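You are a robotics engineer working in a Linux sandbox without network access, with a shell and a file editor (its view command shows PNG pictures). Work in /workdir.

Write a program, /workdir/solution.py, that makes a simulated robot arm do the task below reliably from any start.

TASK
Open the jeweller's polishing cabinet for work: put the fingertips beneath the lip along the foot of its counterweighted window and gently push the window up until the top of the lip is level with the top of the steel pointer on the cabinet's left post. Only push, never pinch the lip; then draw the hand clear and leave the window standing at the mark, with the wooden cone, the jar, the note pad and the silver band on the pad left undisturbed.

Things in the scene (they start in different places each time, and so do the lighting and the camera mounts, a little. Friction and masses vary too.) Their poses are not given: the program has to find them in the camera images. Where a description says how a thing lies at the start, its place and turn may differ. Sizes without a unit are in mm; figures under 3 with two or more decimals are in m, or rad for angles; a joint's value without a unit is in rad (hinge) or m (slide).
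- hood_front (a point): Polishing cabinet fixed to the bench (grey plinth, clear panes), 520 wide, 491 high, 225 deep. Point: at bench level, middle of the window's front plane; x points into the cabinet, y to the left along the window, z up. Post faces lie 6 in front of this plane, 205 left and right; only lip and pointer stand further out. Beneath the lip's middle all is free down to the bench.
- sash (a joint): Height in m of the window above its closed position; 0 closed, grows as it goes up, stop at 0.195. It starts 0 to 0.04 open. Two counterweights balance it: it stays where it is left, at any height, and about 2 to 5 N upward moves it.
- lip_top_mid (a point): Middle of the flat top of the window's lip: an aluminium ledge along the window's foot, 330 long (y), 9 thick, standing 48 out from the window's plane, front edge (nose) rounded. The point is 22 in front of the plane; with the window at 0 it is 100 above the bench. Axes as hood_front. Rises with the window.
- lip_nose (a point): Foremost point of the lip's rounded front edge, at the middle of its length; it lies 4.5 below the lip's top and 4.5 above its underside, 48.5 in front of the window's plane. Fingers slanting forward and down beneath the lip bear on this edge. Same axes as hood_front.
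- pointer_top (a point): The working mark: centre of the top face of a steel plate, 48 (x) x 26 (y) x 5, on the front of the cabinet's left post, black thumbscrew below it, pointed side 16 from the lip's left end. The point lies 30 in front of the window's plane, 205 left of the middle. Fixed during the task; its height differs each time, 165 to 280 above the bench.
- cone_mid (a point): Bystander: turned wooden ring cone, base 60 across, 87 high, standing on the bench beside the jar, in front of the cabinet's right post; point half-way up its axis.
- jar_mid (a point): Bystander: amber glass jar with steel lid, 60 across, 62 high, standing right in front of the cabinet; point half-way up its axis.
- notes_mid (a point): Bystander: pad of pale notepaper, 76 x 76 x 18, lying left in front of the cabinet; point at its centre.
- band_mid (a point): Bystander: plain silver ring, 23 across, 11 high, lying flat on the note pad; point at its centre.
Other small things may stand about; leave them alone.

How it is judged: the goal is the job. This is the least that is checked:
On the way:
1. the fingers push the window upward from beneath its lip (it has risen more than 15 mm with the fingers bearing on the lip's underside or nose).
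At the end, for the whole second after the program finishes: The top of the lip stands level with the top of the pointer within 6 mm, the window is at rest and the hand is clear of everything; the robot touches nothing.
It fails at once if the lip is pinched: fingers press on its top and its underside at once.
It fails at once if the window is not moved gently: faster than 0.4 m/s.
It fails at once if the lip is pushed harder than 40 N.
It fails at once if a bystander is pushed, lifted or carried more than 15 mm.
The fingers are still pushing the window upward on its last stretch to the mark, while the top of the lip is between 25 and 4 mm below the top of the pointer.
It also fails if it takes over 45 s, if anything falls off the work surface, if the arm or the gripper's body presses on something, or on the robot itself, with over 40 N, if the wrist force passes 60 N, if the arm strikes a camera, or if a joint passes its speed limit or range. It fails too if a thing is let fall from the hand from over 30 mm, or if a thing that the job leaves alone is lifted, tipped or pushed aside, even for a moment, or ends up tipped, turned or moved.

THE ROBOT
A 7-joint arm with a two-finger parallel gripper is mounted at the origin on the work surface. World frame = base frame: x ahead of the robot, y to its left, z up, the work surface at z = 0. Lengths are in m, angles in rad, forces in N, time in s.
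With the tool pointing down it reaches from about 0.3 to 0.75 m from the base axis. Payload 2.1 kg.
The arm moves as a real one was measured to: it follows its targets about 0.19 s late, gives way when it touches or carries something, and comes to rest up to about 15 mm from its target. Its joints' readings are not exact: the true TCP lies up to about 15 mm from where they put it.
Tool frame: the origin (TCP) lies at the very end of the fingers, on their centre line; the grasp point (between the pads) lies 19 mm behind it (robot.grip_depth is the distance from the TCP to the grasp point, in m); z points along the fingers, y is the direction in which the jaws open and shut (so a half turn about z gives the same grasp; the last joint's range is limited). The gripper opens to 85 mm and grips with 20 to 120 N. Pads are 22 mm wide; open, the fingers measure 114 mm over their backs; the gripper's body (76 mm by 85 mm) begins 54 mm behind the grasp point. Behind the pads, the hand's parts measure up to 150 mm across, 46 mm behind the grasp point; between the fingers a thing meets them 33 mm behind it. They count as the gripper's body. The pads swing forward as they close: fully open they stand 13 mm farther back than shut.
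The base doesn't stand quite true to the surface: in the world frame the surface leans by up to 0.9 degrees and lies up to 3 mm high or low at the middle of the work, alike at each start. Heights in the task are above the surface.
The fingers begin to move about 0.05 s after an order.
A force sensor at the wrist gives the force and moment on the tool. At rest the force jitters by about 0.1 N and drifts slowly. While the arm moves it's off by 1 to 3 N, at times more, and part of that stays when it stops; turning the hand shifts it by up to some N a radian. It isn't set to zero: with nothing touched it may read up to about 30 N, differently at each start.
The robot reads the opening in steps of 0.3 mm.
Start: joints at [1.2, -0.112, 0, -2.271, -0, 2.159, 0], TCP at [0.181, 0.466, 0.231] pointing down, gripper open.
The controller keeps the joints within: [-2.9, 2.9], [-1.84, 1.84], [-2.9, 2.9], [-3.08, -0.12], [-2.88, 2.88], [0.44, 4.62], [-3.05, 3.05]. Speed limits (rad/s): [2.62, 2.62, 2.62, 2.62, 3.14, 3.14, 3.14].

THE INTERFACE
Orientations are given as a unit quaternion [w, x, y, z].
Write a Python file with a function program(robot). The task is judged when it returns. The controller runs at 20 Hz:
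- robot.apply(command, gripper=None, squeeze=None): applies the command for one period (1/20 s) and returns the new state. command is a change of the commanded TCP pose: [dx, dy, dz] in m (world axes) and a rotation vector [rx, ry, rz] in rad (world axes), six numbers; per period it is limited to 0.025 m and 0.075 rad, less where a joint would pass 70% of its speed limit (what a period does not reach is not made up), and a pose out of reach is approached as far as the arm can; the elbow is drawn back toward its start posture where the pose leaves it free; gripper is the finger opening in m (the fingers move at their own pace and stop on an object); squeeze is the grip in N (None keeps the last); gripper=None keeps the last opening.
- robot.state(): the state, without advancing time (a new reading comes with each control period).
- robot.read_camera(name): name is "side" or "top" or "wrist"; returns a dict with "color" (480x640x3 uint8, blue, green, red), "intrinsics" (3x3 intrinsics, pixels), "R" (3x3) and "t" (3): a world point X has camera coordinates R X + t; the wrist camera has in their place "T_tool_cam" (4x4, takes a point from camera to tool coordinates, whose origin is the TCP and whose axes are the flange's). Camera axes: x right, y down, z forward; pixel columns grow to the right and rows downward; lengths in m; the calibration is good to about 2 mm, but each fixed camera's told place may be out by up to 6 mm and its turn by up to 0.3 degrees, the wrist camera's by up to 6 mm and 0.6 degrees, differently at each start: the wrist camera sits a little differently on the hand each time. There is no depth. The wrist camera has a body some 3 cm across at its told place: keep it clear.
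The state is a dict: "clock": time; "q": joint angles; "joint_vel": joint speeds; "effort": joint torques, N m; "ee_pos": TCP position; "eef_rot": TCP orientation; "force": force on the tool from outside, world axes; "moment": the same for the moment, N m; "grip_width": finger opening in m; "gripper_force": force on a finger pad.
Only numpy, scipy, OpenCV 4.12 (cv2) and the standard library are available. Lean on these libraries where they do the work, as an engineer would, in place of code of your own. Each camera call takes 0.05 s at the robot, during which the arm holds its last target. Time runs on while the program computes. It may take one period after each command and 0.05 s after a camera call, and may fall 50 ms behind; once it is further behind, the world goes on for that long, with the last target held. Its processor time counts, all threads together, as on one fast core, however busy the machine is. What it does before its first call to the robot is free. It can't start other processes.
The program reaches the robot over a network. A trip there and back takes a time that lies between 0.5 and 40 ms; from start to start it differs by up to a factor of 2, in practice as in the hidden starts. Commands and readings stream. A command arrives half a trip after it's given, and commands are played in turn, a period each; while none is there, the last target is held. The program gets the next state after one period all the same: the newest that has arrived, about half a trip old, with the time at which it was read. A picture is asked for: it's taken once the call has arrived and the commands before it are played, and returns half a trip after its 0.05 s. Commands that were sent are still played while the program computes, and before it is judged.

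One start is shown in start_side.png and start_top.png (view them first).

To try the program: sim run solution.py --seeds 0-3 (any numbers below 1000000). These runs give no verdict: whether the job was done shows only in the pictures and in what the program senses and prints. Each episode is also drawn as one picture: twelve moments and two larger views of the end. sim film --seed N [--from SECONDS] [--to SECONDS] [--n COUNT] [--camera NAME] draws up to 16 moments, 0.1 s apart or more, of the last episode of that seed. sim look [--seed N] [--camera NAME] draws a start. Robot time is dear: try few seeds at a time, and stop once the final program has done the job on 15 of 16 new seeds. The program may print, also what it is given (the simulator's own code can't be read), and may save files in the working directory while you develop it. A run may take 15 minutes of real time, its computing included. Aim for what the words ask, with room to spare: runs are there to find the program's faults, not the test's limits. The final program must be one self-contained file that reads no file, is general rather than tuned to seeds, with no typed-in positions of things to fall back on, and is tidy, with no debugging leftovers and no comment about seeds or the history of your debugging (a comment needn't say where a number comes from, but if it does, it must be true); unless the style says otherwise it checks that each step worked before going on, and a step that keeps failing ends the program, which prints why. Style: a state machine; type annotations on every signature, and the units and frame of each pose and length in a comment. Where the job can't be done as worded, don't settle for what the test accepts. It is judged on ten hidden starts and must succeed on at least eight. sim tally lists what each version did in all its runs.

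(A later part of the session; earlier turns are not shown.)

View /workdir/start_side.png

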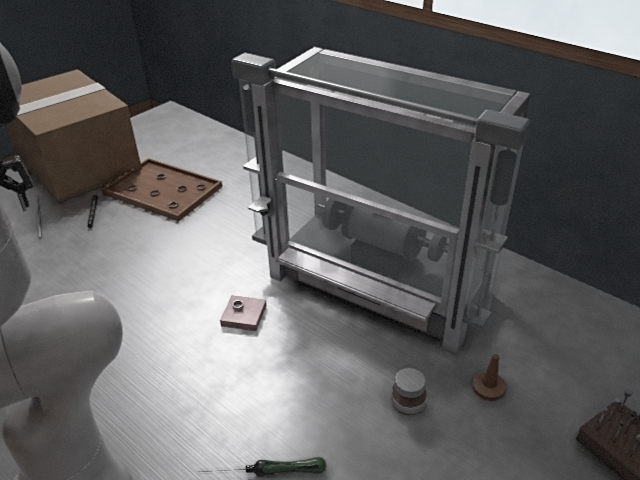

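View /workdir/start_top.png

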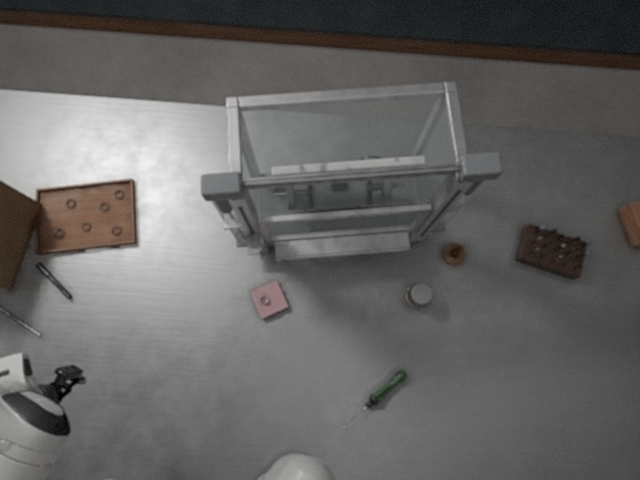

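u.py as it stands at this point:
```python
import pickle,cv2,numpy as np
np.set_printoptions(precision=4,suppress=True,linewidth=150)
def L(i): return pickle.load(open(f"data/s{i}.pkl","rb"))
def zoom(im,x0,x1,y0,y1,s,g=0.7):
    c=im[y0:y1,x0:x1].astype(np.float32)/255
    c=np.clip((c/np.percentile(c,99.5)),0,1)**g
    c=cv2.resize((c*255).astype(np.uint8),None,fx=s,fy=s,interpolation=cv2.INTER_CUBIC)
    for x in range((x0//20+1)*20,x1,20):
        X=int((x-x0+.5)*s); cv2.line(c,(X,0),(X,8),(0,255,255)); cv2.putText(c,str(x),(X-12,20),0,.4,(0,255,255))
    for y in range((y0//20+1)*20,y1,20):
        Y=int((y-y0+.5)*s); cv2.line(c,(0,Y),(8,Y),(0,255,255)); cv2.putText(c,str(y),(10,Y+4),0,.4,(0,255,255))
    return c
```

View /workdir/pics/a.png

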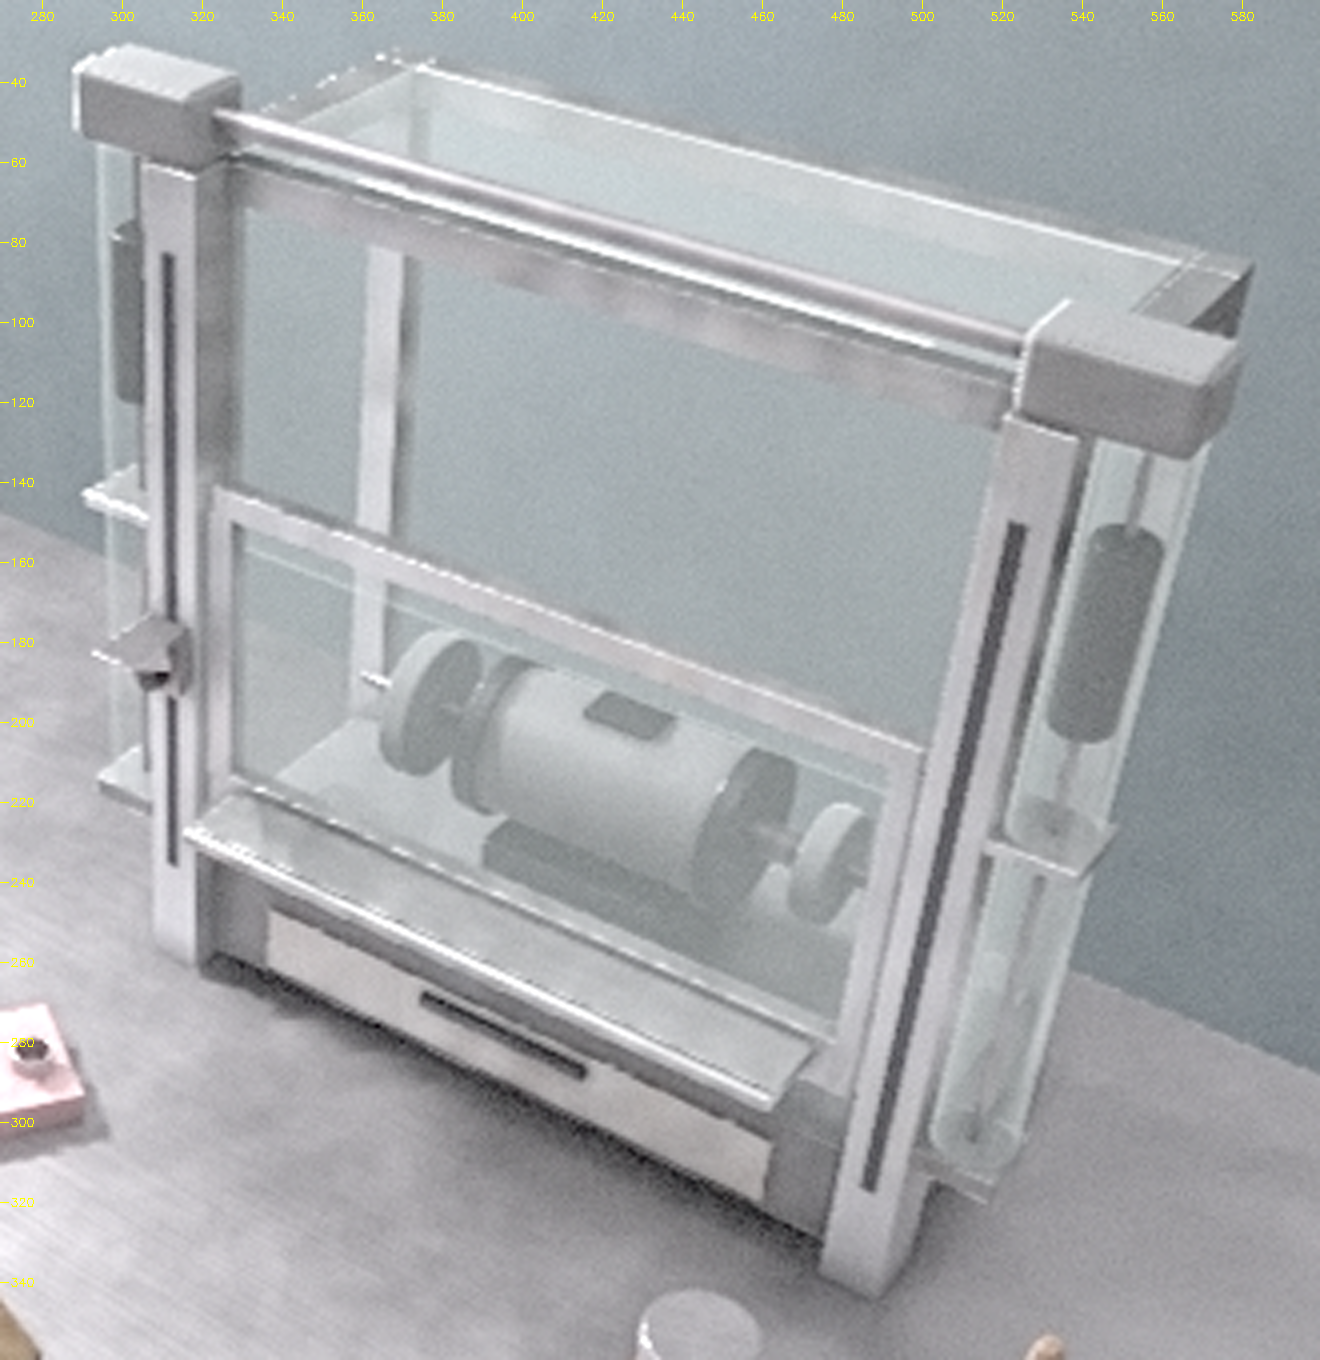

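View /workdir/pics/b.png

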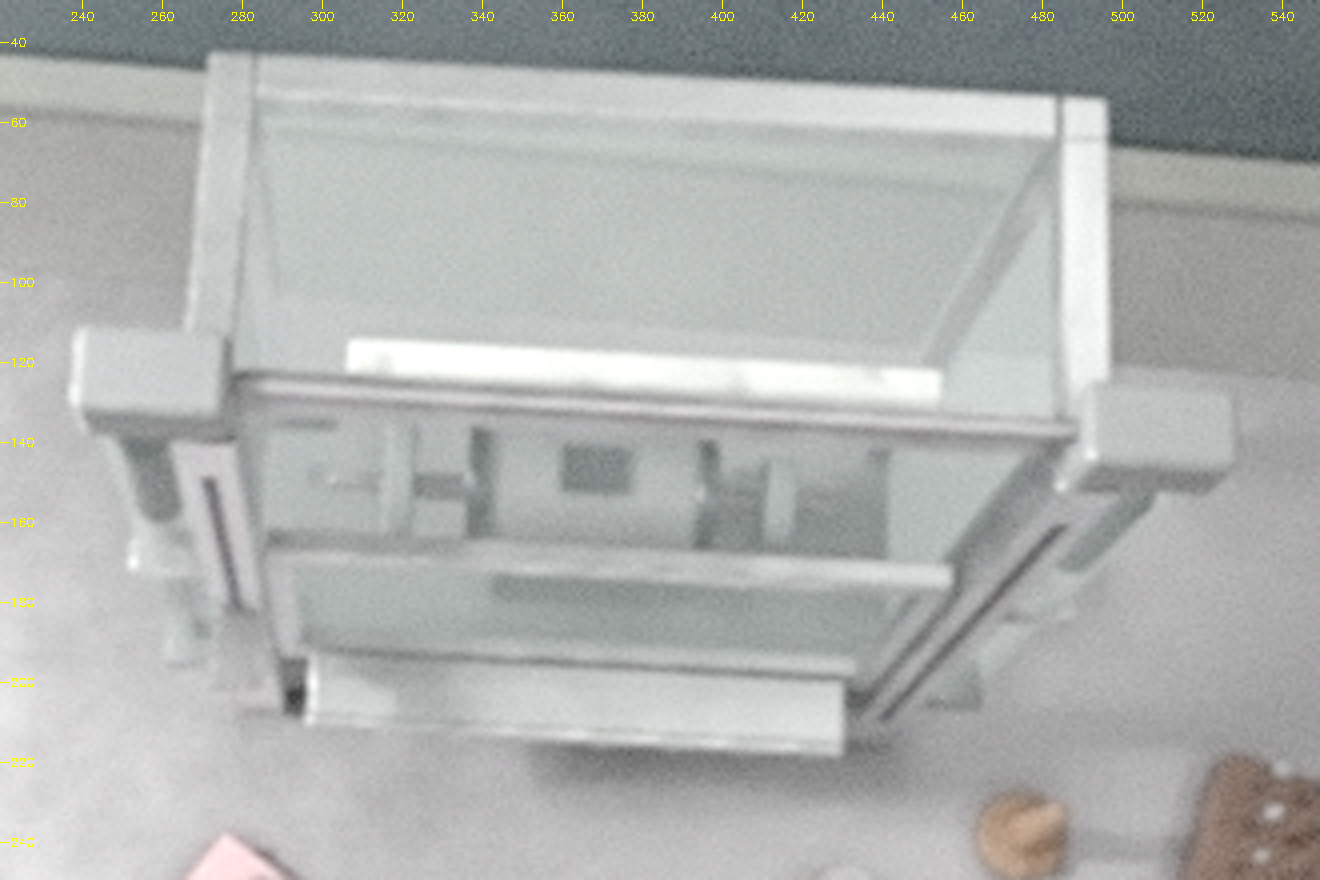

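```bash
cd /workdir; cat > t.py <<'E'
from u import *
d=L(3)
P={n:d[n]["intrinsics"]@np.c_[d[n]["R"],d[n]["t"]] for n in("side","top")}
S=lambda X,Y:np.array([270+(X+.5)/4-.5,20+(Y+.5)/4-.5]); T=lambda X,Y:np.array([220+(X+.5)/4-.5,30+(Y+.5)/4-.5])
def tri(s,t):
    X=cv2.triangulatePoints(P["side"],P["top"],S(*s),T(*t)).ravel(); return X[:3]/X[3]
pts=dict(slotLtop=((168,254),(209,478)),slotRtop=((1018,523),(1061,528)),slotRbot=((868,1191),(882,720)),lipL=((186,834),(305,724)),lipR=((770,1105),(843,755)),
 backR=((1254,263),(1107,99)),backL=((385,50),(209,53)),sashR=((922,750),(952,575)),postLtopL=((142,165),(173,445)),postLtopR=((195,175),(235,447)))
W={k:tri(*v) for k,v in pts.items()}
y=W["slotLtop"]-W["slotRtop"]; print(np.linalg.norm(y)); y[2]=0;y/=np.linalg.norm(y); x=np.cross(y,[0,0,1]); o=(W["slotLtop"]+W["slotRtop"])/2+.006*x;o[2]=0
R=np.c_[x,y,[0,0,1]];print(o,np.degrees(np.arctan2(x[1],x[0])))
for k,v in W.items(): print(k,(v-o)@R*1000)
def onplane(cam,p,ax,val):
    c=d[cam];C=(-c["R"].T@c["t"]-o)@R; r=(c["R"].T@np.linalg.inv(c["intrinsics"])@np.r_[p,1])@R
    return (C+r*(val/1000-C[ax])/r[ax])*1000
for k,p in dict(slotLbot=(173,866),slotRtop=(1018,523),slotRbot=(868,1191),slotLtop=(168,254),postRbl=(820,1270),postRbr=(878,1297),postRtl=(1004,415),postRtr=(1076,437),postLbl=(154,950),postLbr=(198,970),postLtl=(142,165),postLtr=(195,175)).items(): print(k,onplane("side",S(*p),0,-6))
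for k,p in dict(sashTL=(216,487),sashTR=(922,752),sashinL=(232,520),sashinR=(893,775),drTL=(268,910),drTR=(768,1140),drBR=(765,1198),hL=(422,995),hR=(586,1074),rail=(835,1045),beamL=(245,205),beamR=(1000,425)).items(): print(k,onplane("side",S(*p),0,0))
for k,p in dict(a=(209,53),b=(1107,99),c=(257,98),d=(1058,134),e=(187,325),f=(1110,378)).items(): print(k,onplane("top",T(*p),2,455))
for k,p in dict(a=(75,330),b=(225,335),c=(72,410),d=(222,415),e=(1088,388),f=(1232,393),g=(1235,462),h=(1085,460)).items(): print(k,onplane("top",T(*p),2,491))
E
python3 t.py
```

```text
0.41015379063791113
[ 0.6771 -0.1162  0.    ] 1.440214615556792
slotLtop [ -6.     205.0754 414.019 ]
slotRtop [  -6.     -205.0754  412.4359]
slotRbot [  -3.7479 -201.6656   62.6528]
lipL [-45.6661 168.3796 126.4802]
lipR [ -45.8345 -163.9247  124.9102]
backR [ 198.7415 -214.3756  450.4121]
backL [194.0449 221.6347 452.5578]
sashR [  10.006  -182.4882  292.973 ]
postLtopL [ -6.9575 218.2704 453.0008]
postLtopR [ -6.5791 188.7377 455.0681]
slotLbot [ -6.     209.2834  64.7321]
slotRtop [  -6.     -203.4106  411.1903]
slotRbot [  -6.     -201.0176   63.4136]
slotLtop [ -6.     206.765  413.3044]
postRbl [  -6.     -186.3124    2.6792]
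postRbr [  -6.     -216.3609    3.4304]
postRtl [  -6.     -189.7537  451.5884]
postRtr [  -6.     -217.5743  451.1589]
postLbl [ -6.     223.9315  -0.364 ]
postLbr [ -6.     192.5532   0.683 ]
postLtl [ -6.     221.1158 451.7256]
postLtr [ -6.     190.7023 454.1761]
sashTL [  0.     183.9083 299.4186]
sashTR [   0.     -182.6904  295.9706]
sashinL [ -0.     174.152  284.7698]
sashinR [   0.     -172.555   280.3387]
drTL [ -0.     149.3602  59.1067]
drTR [   0.     -146.9864   60.3854]
drBR [   0.     -150.6314   24.5809]
hL [ 0.     50.0164 50.4031]
hR [  0.     -48.1175  48.9519]
rail [   0.     -170.2459  131.693 ]
beamL [  0.     167.3043 444.1479]
beamR [   0.     -187.0111  444.3629]
a [197.2864 216.4287 455.    ]
b [ 198.4962 -216.7717  455.    ]
c [174.5375 191.2928 455.    ]
d [ 178.4517 -193.2427  455.    ]
e [ 54.4667 214.8856 455.    ]
f [  54.0184 -216.8401  455.    ]
a [ 31.141  259.5868 491.    ]
b [ 32.829  191.9234 491.    ]
c [ -7.3896 257.1774 491.    ]
d [ -5.6745 190.115  491.    ]
e [  30.8059 -194.4135  491.    ]
f [  32.3147 -258.2461  491.    ]
g [  -0.4501 -258.8457  491.    ]
h [  -3.5623 -192.8453  491.    ]
```

```bash
cd /workdir; cat > coarse.py <<'E'
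from u import *
import time
from scipy import ndimage
def project(c,X):
    p=(X@c["R"].T+c["t"])@c["intrinsics"].T
    return p[...,:2]/p[...,2:]
def samp(im,p):
    p=p.astype(np.float32)
    return cv2.remap(im,p.reshape(-1,p.shape[-2],2),None,cv2.INTER_LINEAR,borderMode=cv2.BORDER_CONSTANT).reshape(p.shape[:-1])
def coarse(d,dbg=None):
    st=.002
    xs=np.arange(.40,.90,st);ys=np.arange(-.55,.55,st)
    G=np.stack(np.meshgrid(xs,ys,indexing="ij"),-1)
    Ms=[]
    for n in("side","top"):
        c=d[n]; g=np.log(cv2.GaussianBlur(cv2.cvtColor(c["color"],cv2.COLOR_BGR2GRAY).astype(np.float32),(0,0),.7)+8)
        k=np.ones((1,7),np.uint8)
        r=np.minimum(cv2.morphologyEx(g,cv2.MORPH_BLACKHAT,k)/.2,1)
        M=0
        zs=np.linspace(.075,.40,24)
        for z in zs: M=M+samp(r,project(c,np.dstack([G,np.full(G.shape[:2],z)])))
        Ms.append(M/len(zs))
    Md=[cv2.dilate(M,np.ones((5,5),np.uint8)) for M in Ms]
    M=cv2.GaussianBlur(Md[0]*Md[1],(0,0),1.5)
    best=[]
    yaws=np.radians(np.arange(-35,35.1,.5));V=[]
    for a in yaws:
        s=np.array([-np.sin(a),np.cos(a)])*.205/st
        sh=lambda s:cv2.warpAffine(M,np.array([[1,0,-s[1]],[0,1,-s[0]]]),M.shape[::-1])
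        V.append(sh(s)*sh(-s))
    V=np.array(V)**.25;k,i,j=np.unravel_index(V.argmax(),V.shape);b=V.max()
    V[:,max(i-15,0):i+15,max(j-15,0):j+15]=0
    a=yaws[k]
    return np.array([xs[i]+.006*np.cos(a),ys[j]+.006*np.sin(a),a]),b,V.max(),np.vstack(Ms+[M])
if __name__=="__main__":
    ims=[]
    for i in range(16):
        d=L(i);t=time.process_time();p,b,b2,M=coarse(d);print(i,p[:2],np.degrees(p[2]).round(1),b,b2,round(time.process_time()-t,2))
        if i in(2,6,11):ims.append(M)
    cv2.imwrite("pics/a.png",np.hstack(ims)*255)
E
python3 coarse.py
```

View /workdir/pics/a.png

```text
0 [ 0.6799 -0.0011] -11.0 0.9082029 0.6319179 0.86
1 [0.6479 0.0511] 11.0 0.82977957 0.6340746 0.67
2 [ 0.6839 -0.087 ] -10.0 0.8756915 0.7129592 0.72
3 [ 0.68   -0.1139] 1.0 0.87790483 0.6716288 0.7
4 [0.6579 0.021 ] -10.0 0.92209864 0.60893065 0.64
5 [0.68   0.0234] -5.5 0.94104123 0.6477384 0.63
6 [ 0.682  -0.0563] -3.0 0.89065975 0.6245975 0.72
7 [0.672  0.0453] -6.5 0.9125036 0.6543892 0.62
8 [0.648  0.1047] 6.5 0.93572825 0.73269534 0.67
9 [0.698  0.0086] 5.5 0.82715046 0.63867486 0.61
10 [ 0.6519 -0.0909] -9.0 0.81231743 0.6347986 0.55
11 [ 0.6419 -0.0311] -10.5 0.89169484 0.7106677 0.63
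12 [0.6159 0.0472] -8.0 0.8541148 0.55427873 0.54
13 [0.662  0.0774] -5.5 0.8790627 0.62737626 0.55
14 [0.6499 0.0109] 8.5 0.88054764 0.6216315 0.55
15 [0.6939 0.0329] -10.5 0.8446322 0.5675865 0.59
[ WARN:0@7.783] global loadsave.cpp:1063 imwrite_ Unsupported depth image for selected encoder is fallbacked to CV_8U.
```

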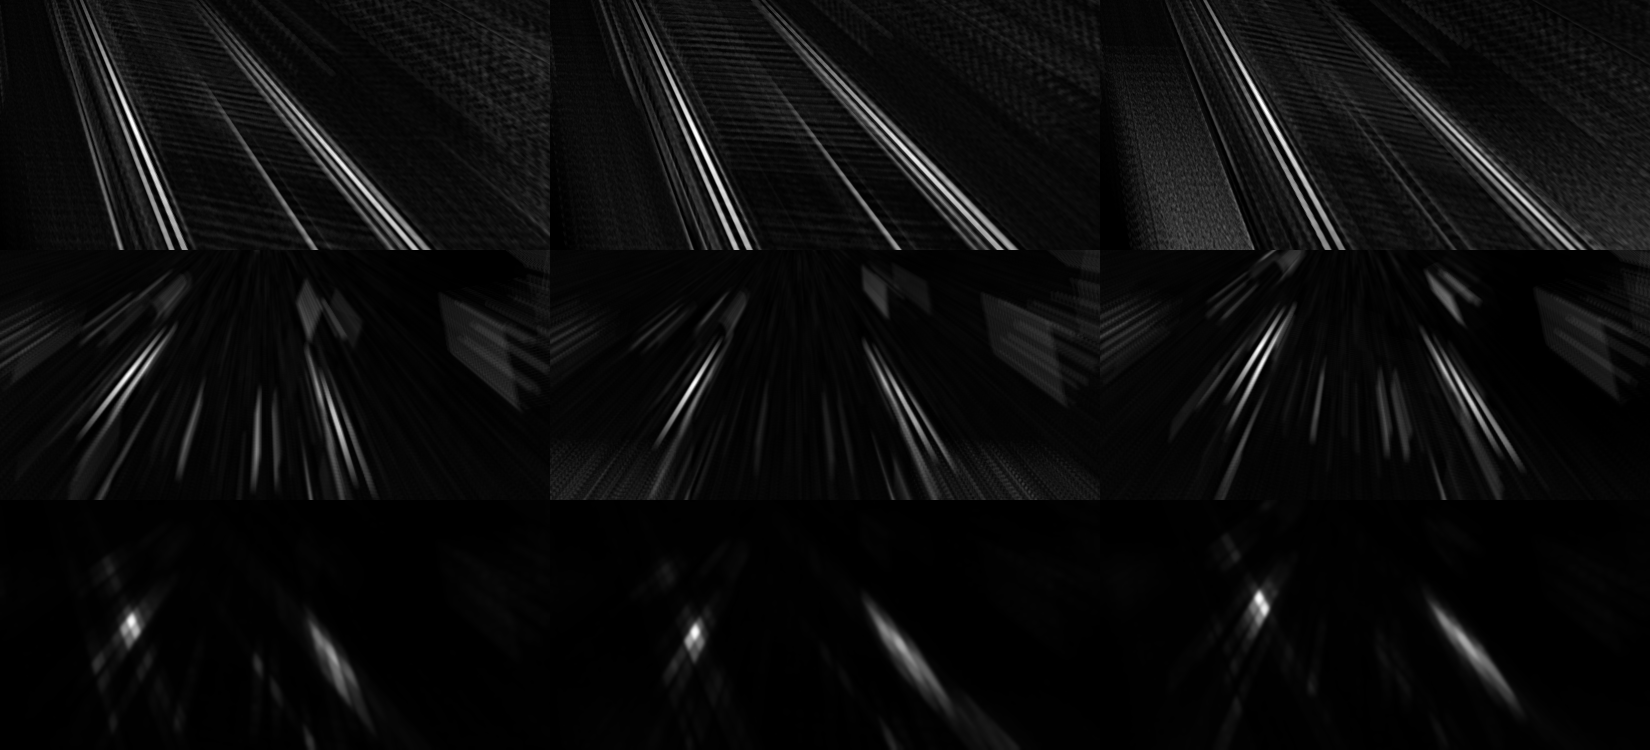

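```bash
cd /workdir; cat > kin.py <<'E'
import numpy as np
from scipy.spatial.transform import Rotation as Ro
np.set_printoptions(precision=3,suppress=True,linewidth=160)
A=[0,0,0,.0825,-.0825,0,.088];D=[.333,0,.316,0,.384,0,0];AL=np.array([0,-1,1,1,-1,1,1])*np.pi/2
q0=np.array([1.2,-.112,0,-2.271,0,2.159,0])
lo=np.array([-2.9,-1.84,-2.9,-3.08,-2.88,.44,-3.05]);hi=np.array([2.9,1.84,2.9,-.12,2.88,4.62,3.05])
def fk(q,L=.107+.1715):
    T=np.eye(4);F=[]
    for a,d,al,t in zip(A,D,AL,q):
        c,s,ca,sa=np.cos(t),np.sin(t),np.cos(al),np.sin(al)
        T=T@np.array([[c,-s,0,a],[s*ca,c*ca,-sa,-sa*d],[s*sa,c*sa,ca,ca*d],[0,0,0,1]]);F.append(T)
    E=T.copy();E[:3,3]+=T[:3,2]*L
    return E,F
def hand(yaw,pitch):
    return Ro.from_euler("ZY",[yaw,pitch-np.pi/2]).as_matrix()@np.diag([1,-1,-1.])
def go(q,p,R,n=60):
    E,_=fk(q);p0=E[:3,3];R0=E[:3,:3];rv=Ro.from_matrix(R@R0.T).as_rotvec();mx=0
    for s in np.linspace(0,1,n):
        qq=q.copy()
        for _ in range(4):
            E,F=fk(q);e=np.r_[p0+s*(p-p0)-E[:3,3],Ro.from_matrix(Ro.from_rotvec(rv*s).as_matrix()@R0@E[:3,:3].T).as_rotvec()]
            J=np.array([np.r_[np.cross(f[:3,2],E[:3,3]-f[:3,3]),f[:3,2]] for f in F]).T
            Ji=J.T@np.linalg.inv(J@J.T+1e-5*np.eye(6))
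            q=np.clip(q+Ji@e+(np.eye(7)-Ji@J)@(q0-q)*.01,lo,hi)
        mx=max(mx,abs(q-qq).max())
    return q,np.linalg.norm(e),mx
if __name__=="__main__":
    print(fk(np.array([1.2,-.1098,0,-2.2709,0,2.159,0]))[0])
    for cx,cy,yw in((.61,0,0),(.61,.1,-12),(.61,-.12,12),(.7,.1,12),(.7,-.12,-12)):
        a=np.radians(yw);Rc=Ro.from_euler("z",a).as_matrix();q=q0.copy();print(cx,cy,yw)
        for p,th in(((-.15,0,.30),45),((-.2,0,.25),45),((-.11,.12,.28),35),((-.11,.12,.16),35),((-.11,0,.06),35),((-.03,0,.06),35),((-.03,0,.26),35)):
            q,e,mx=go(q,np.array([cx,cy,0])+Rc@p,hand(a,np.radians(th)));F=fk(q)[1];print("  ",p,th,q,round(e,4),round(mx,3),F[5][:3,3],F[6][:3,3])
E
python3 kin.py
```

```text
[[ 0.362  0.932 -0.001  0.181]
 [ 0.932 -0.362 -0.002  0.466]
 [-0.002  0.    -1.     0.232]
 [ 0.     0.     0.     1.   ]]
0.61 0 0
   (-0.15, 0, 0.3) 45 [ 0.067 -0.701 -0.179 -2.982 -0.435  3.065  0.303] 0.0 0.029 [ 0.204 -0.026  0.438] [ 0.263 -0.     0.497]
   (-0.2, 0, 0.25) 45 [-0.011 -0.84  -0.089 -3.08  -0.26   3.153  0.163] 0.1543 0.009 [ 0.171 -0.019  0.431] [ 0.225 -0.004  0.5  ]
   (-0.11, 0.12, 0.28) 35 [-0.338 -0.433  0.81  -2.92   0.435  3.497  0.089] 0.0 0.019 [0.222 0.112 0.368] [0.272 0.12  0.44 ]
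   (-0.11, 0.12, 0.16) 35 [ 0.643  0.207 -0.137 -2.872  0.515  4.032 -0.009] 0.0 0.032 [0.221 0.121 0.248] [0.272 0.12  0.32 ]
   (-0.11, 0, 0.06) 35 [ 0.422  0.687 -0.406 -2.8   -0.067  4.402  0.285] 0.0 0.015 [ 0.223 -0.025  0.151] [0.272 0.    0.22 ]
   (-0.03, 0, 0.06) 35 [ 0.345  0.678 -0.358 -2.592 -0.088  4.201  0.26 ] 0.0 0.004 [ 0.303 -0.023  0.15 ] [0.352 0.    0.22 ]
   (-0.03, 0, 0.26) 35 [ 0.547 -0.094 -0.511 -2.76   0.119  3.642 -0.121] 0.0 0.019 [0.302 0.011 0.348] [0.352 0.    0.42 ]
0.61 0.1 -12
   (-0.15, 0, 0.3) 45 [ 0.074 -0.603  0.272 -2.798 -0.786  2.807  1.236] 0.0 0.032 [0.233 0.095 0.477] [0.271 0.172 0.497]
   (-0.2, 0, 0.25) 45 [-0.079 -0.744  0.577 -2.985 -0.51   2.941  1.174] 0.0 0.01 [0.181 0.108 0.423] [0.222 0.183 0.447]
   (-0.11, 0.12, 0.28) 35 [-0.78  -0.772  1.366 -2.609 -0.027  3.079  1.015] 0.0 0.016 [0.263 0.22  0.402] [0.304 0.288 0.44 ]
   (-0.11, 0.12, 0.16) 35 [-1.09  -0.889  1.836 -2.615  0.307  3.319  0.961] 0.0 0.008 [0.261 0.223 0.278] [0.304 0.288 0.32 ]
   (-0.11, 0, 0.06) 35 [-1.442 -1.064  2.093 -2.78   0.106  3.81   1.254] 0.0 0.008 [0.246 0.092 0.197] [0.279 0.17  0.22 ]
   (-0.03, 0, 0.06) 35 [-1.682 -1.095  2.074 -2.576 -0.035  3.806  1.238] 0.0 0.005 [0.324 0.076 0.196] [0.358 0.154 0.22 ]
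   (-0.03, 0, 0.26) 35 [-1.137 -0.571  1.445 -2.68   0.076  3.406  0.659] 0.0 0.016 [0.307 0.109 0.363] [0.358 0.154 0.42 ]
0.61 -0.12 12
   (-0.15, 0, 0.3) 45 [ 0.371 -0.797 -0.921 -2.811 -0.324  2.878 -0.496] 0.0 0.037 [ 0.208 -0.163  0.442] [ 0.271 -0.192  0.497]
   (-0.2, 0, 0.25) 45 [ 0.229 -0.839 -0.966 -2.964 -0.262  2.939 -0.695] 0.0 0.004 [ 0.163 -0.157  0.399] [ 0.222 -0.203  0.447]
   (-0.11, 0.12, 0.28) 35 [ 0.493 -0.625 -0.744 -3.041 -0.127  3.43  -0.413] 0.0 0.009 [ 0.202 -0.048  0.374] [ 0.254 -0.073  0.44 ]
   (-0.11, 0.12, 0.16) 35 [ 1.492 -0.514 -1.804 -3.02  -0.148  3.93  -0.617] 0.0 0.028 [ 0.203 -0.032  0.261] [ 0.254 -0.073  0.32 ]
   (-0.11, 0, 0.06) 35 [ 1.446 -0.987 -2.165 -2.75  -0.28   3.76  -1.087] 0.0 0.015 [ 0.24  -0.119  0.186] [ 0.279 -0.19   0.22 ]
   (-0.03, 0, 0.06) 35 [ 1.696 -1.008 -2.163 -2.557 -0.145  3.758 -1.046] 0.0 0.004 [ 0.317 -0.104  0.184] [ 0.358 -0.174  0.22 ]
   (-0.03, 0, 0.26) 35 [ 1.12  -0.597 -1.485 -2.656 -0.163  3.371 -0.631] 0.0 0.015 [ 0.307 -0.131  0.362] [ 0.358 -0.174  0.42 ]
0.7 0.1 12
   (-0.15, 0, 0.3) 45 [ 0.443 -0.347 -0.397 -2.708 -0.287  3.163  0.094] 0.0 0.024 [0.302 0.007 0.435] [0.361 0.028 0.497]
   (-0.2, 0, 0.25) 45 [ 0.375 -0.375 -0.311 -2.907 -0.047  3.327 -0.121] 0.0 0.006 [0.249 0.015 0.385] [0.312 0.017 0.447]
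   (-0.11, 0.12, 0.28) 35 [ 0.525 -0.062  0.005 -2.639  0.635  3.591 -0.397] 0.0 0.015 [0.292 0.171 0.373] [0.344 0.147 0.44 ]
   (-0.11, 0.12, 0.16) 35 [ 0.767  0.32  -0.345 -2.657  0.181  3.902  0.088] 0.0 0.013 [0.297 0.129 0.248] [0.344 0.147 0.32 ]
   (-0.11, 0, 0.06) 35 [ 0.364  0.681 -0.317 -2.531 -0.221  4.178  0.223] 0.0 0.011 [0.325 0.    0.149] [0.369 0.03  0.22 ]
   (-0.03, 0, 0.06) 35 [ 0.292  0.732 -0.236 -2.291 -0.223  3.995  0.224] 0.0 0.004 [0.403 0.017 0.149] [0.448 0.046 0.22 ]
   (-0.03, 0, 0.26) 35 [ 0.281  0.166 -0.267 -2.417 -0.449  3.572  0.338] 0.0 0.01 [0.407 0.008 0.352] [0.448 0.046 0.42 ]
0.7 -0.12 -12
   (-0.15, 0, 0.3) 45 [-0.132 -0.314 -0.128 -2.674 -0.611  3.147  0.552] 0.0 0.037 [ 0.299 -0.082  0.444] [ 0.361 -0.048  0.497]
   (-0.2, 0, 0.25) 45 [-0.32  -0.356  0.19  -2.901  0.008  3.334  0.087] 0.0 0.013 [ 0.25  -0.032  0.385] [ 0.312 -0.037  0.447]
   (-0.11, 0.12, 0.28) 35 [-0.347  0.063  0.701 -2.45   1.122  3.677 -0.749] 0.0 0.067 [0.37  0.134 0.387] [0.394 0.068 0.44 ]
   (-0.11, 0.12, 0.16) 35 [ 0.656  0.378 -0.435 -2.57   0.435  3.83   0.058] 0.0 0.049 [0.344 0.073 0.248] [0.394 0.068 0.32 ]
   (-0.11, 0, 0.06) 35 [ 0.276  0.703 -0.423 -2.539 -0.036  4.14   0.327] 0.0 0.013 [ 0.317 -0.067  0.151] [ 0.369 -0.05   0.22 ]
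   (-0.03, 0, 0.06) 35 [ 0.174  0.753 -0.36  -2.294 -0.063  3.968  0.308] 0.0 0.004 [ 0.395 -0.082  0.151] [ 0.448 -0.066  0.22 ]
   (-0.03, 0, 0.26) 35 [ 0.333  0.178 -0.513 -2.435 -0.051  3.55   0.139] 0.0 0.01 [ 0.396 -0.068  0.348] [ 0.448 -0.066  0.42 ]
```

```bash
cd /workdir; python3 - <<'E'
src=open("coarse.py").read().split('if __name__')[0].replace("from u import *","import cv2,numpy as np,pickle,os")
open("ex.py","w").write(src+'''
from scipy.spatial.transform import Rotation as Ro
np.set_printoptions(precision=4,suppress=True,linewidth=160)
def hand(yaw,pitch): return Ro.from_euler("ZY",[yaw,pitch-np.pi/2])*Ro.from_euler("x",np.pi)
def program(robot):
    d={n:robot.read_camera(n) for n in ("side","top")}
    p,b,b2,_=coarse(d); Rc=Ro.from_euler("z",p[2]); o=np.r_[p[:2],0]
    s=robot.state(); cp=s["ee_pos"].copy(); cr=Ro.from_quat(s["eef_rot"],scalar_first=True)
    d["views"]=[];d["coarse"]=p;d["log"]=[]
    for P,th in (((-.13,0,.32),45),((-.11,.15,.29),40),((-.11,.15,.21),40),((-.11,.15,.14),40),((-.11,.03,.12),40)):
        tp=o+Rc.apply(P);tr=hand(p[2],np.radians(th))
        dp=tp-cp;dr=(tr*cr.inv()).as_rotvec()
        n=int(20*max(np.linalg.norm(dp)/.15,np.linalg.norm(dr)/.45,.6))
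        u=np.diff((1-np.cos(np.linspace(0,np.pi,n+1)))/2)
        for k in u: s=robot.apply(np.r_[dp,dr]*k,gripper=0.0);d["log"].append(s)
        for k in range(14): s=robot.apply(np.zeros(6));d["log"].append(s)
        cp,cr=tp,tr
        c=robot.read_camera("wrist");c["state"]=s=robot.state();d["views"].append(c)
        print(round(s["clock"],1),s["q"],s["ee_pos"]-tp,(Ro.from_quat(s["eef_rot"],scalar_first=True)*tr.inv()).as_rotvec(),s["force"])
    name=f"/workdir/data/g_{time.time():.3f}_{os.getpid()}.pkl"
    pickle.dump(d,open(name,"wb"));print(name)
''')
E
cat > mvv.sh <<'E'
grep -E "^seed|data/g_" log | awk -v p=$1 '/^seed/{s=$2; sub(":","",s)} /data\/g_/{print "mv",$1,"data/" p s ".pkl"}' | sh
E
sim run ex.py --seeds 11-12 > log; cat log; sh mvv.sh e
python3 - <<'E'
from u import *
ims=[np.vstack([v["color"][::-1,::-1] for v in pickle.load(open(f"data/e{i}.pkl","rb"))["views"]]) for i in(11,12)]
cv2.imwrite("pics/a.png",np.hstack(ims))
E
```

View /workdir/pics/a.png

```text
seed 11: ran (12.72 s, 0.66 s of it while the program computed)
  peaks (forces smoothed over 0.04 s; joint_speed as a share of its limit): {'wrist_N': 1.29, 'joint_speed': 0.56}
  printed:
    5.4 [-0.1035 -0.5407  0.0481 -2.7961 -0.5493  3.0005  0.6425] [-0.0054  0.0002 -0.0052] [-0.0069  0.0161 -0.0004] [-4.0611  2.5002 -2.8887]
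    7.2 [-0.7416 -0.481   0.9833 -2.635  -0.5748  3.1288  1.0987] [-0.0048 -0.0026 -0.0061] [-0.0103  0.0185 -0.001 ] [-4.1192  2.6501 -3.1613]
    8.5 [-1.179  -0.5925  1.4521 -2.6655 -0.4604  3.3653  1.1664] [-0.0014  0.0012 -0.0024] [ 0.007   0.0174 -0.008 ] [-4.0715  2.128  -3.0829]
    9.9 [-1.4291 -0.7477  1.7633 -2.672  -0.3233  3.5461  1.1801] [-0.0046 -0.0017 -0.0024] [-0.0101  0.0226  0.002 ] [-3.992   2.7333 -2.6932]
    11.4 [-1.766  -0.7852  1.8435 -2.7843 -0.3533  3.8895  1.0528] [-0.0012 -0.0017 -0.0034] [-0.004   0.0114 -0.0131] [-4.0443  2.2875 -2.9427]
    /workdir/data/g_1799218364.244_2698.pkl
seed 12: ran (12.23 s, 0.68 s of it while the program computed)
  peaks (forces smoothed over 0.04 s; joint_speed as a share of its limit): {'wrist_N': 1.28, 'joint_speed': 0.48}
  printed:
    4.9 [ 0.0148 -0.6291  0.1126 -2.8356 -0.6167  2.9169  0.8127] [-0.0055 -0.0017 -0.0055] [-0.0142  0.0163  0.0061] [ 1.7092  6.4155 -1.5425]
    6.7 [-0.5103 -0.4797  0.9199 -2.6085 -0.7567  2.992   1.3467] [-0.0049 -0.0039 -0.0046] [-0.0114  0.0144 -0.0042] [ 1.907   6.0159 -1.5108]
    8.0 [-0.9776 -0.625   1.3853 -2.6292 -0.743   3.2469  1.5187] [-0.001   0.0005 -0.0018] [ 0.0044  0.0131 -0.0105] [ 1.9796  6.0328 -1.3491]
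    9.4 [-1.2    -0.8191  1.6889 -2.6485 -0.4905  3.4365  1.479 ] [-0.0013  0.0004 -0.0009] [ 0.0004  0.01   -0.0121] [ 1.9096  6.2027 -1.3422]
    10.9 [-1.46   -0.8731  1.7518 -2.8304 -0.3812  3.8108  1.2518] [ 0.0007 -0.0014 -0.0025] [-0.0043  0.0091 -0.011 ] [ 1.6904  6.0305 -1.429 ]
    /workdir/data/g_1799218362.692_2697.pkl
seed 11 drawn, picture: /workdir/pics/film_18_11.png
seed 12 drawn, picture: /workdir/pics/film_18_12.png
2 run
```

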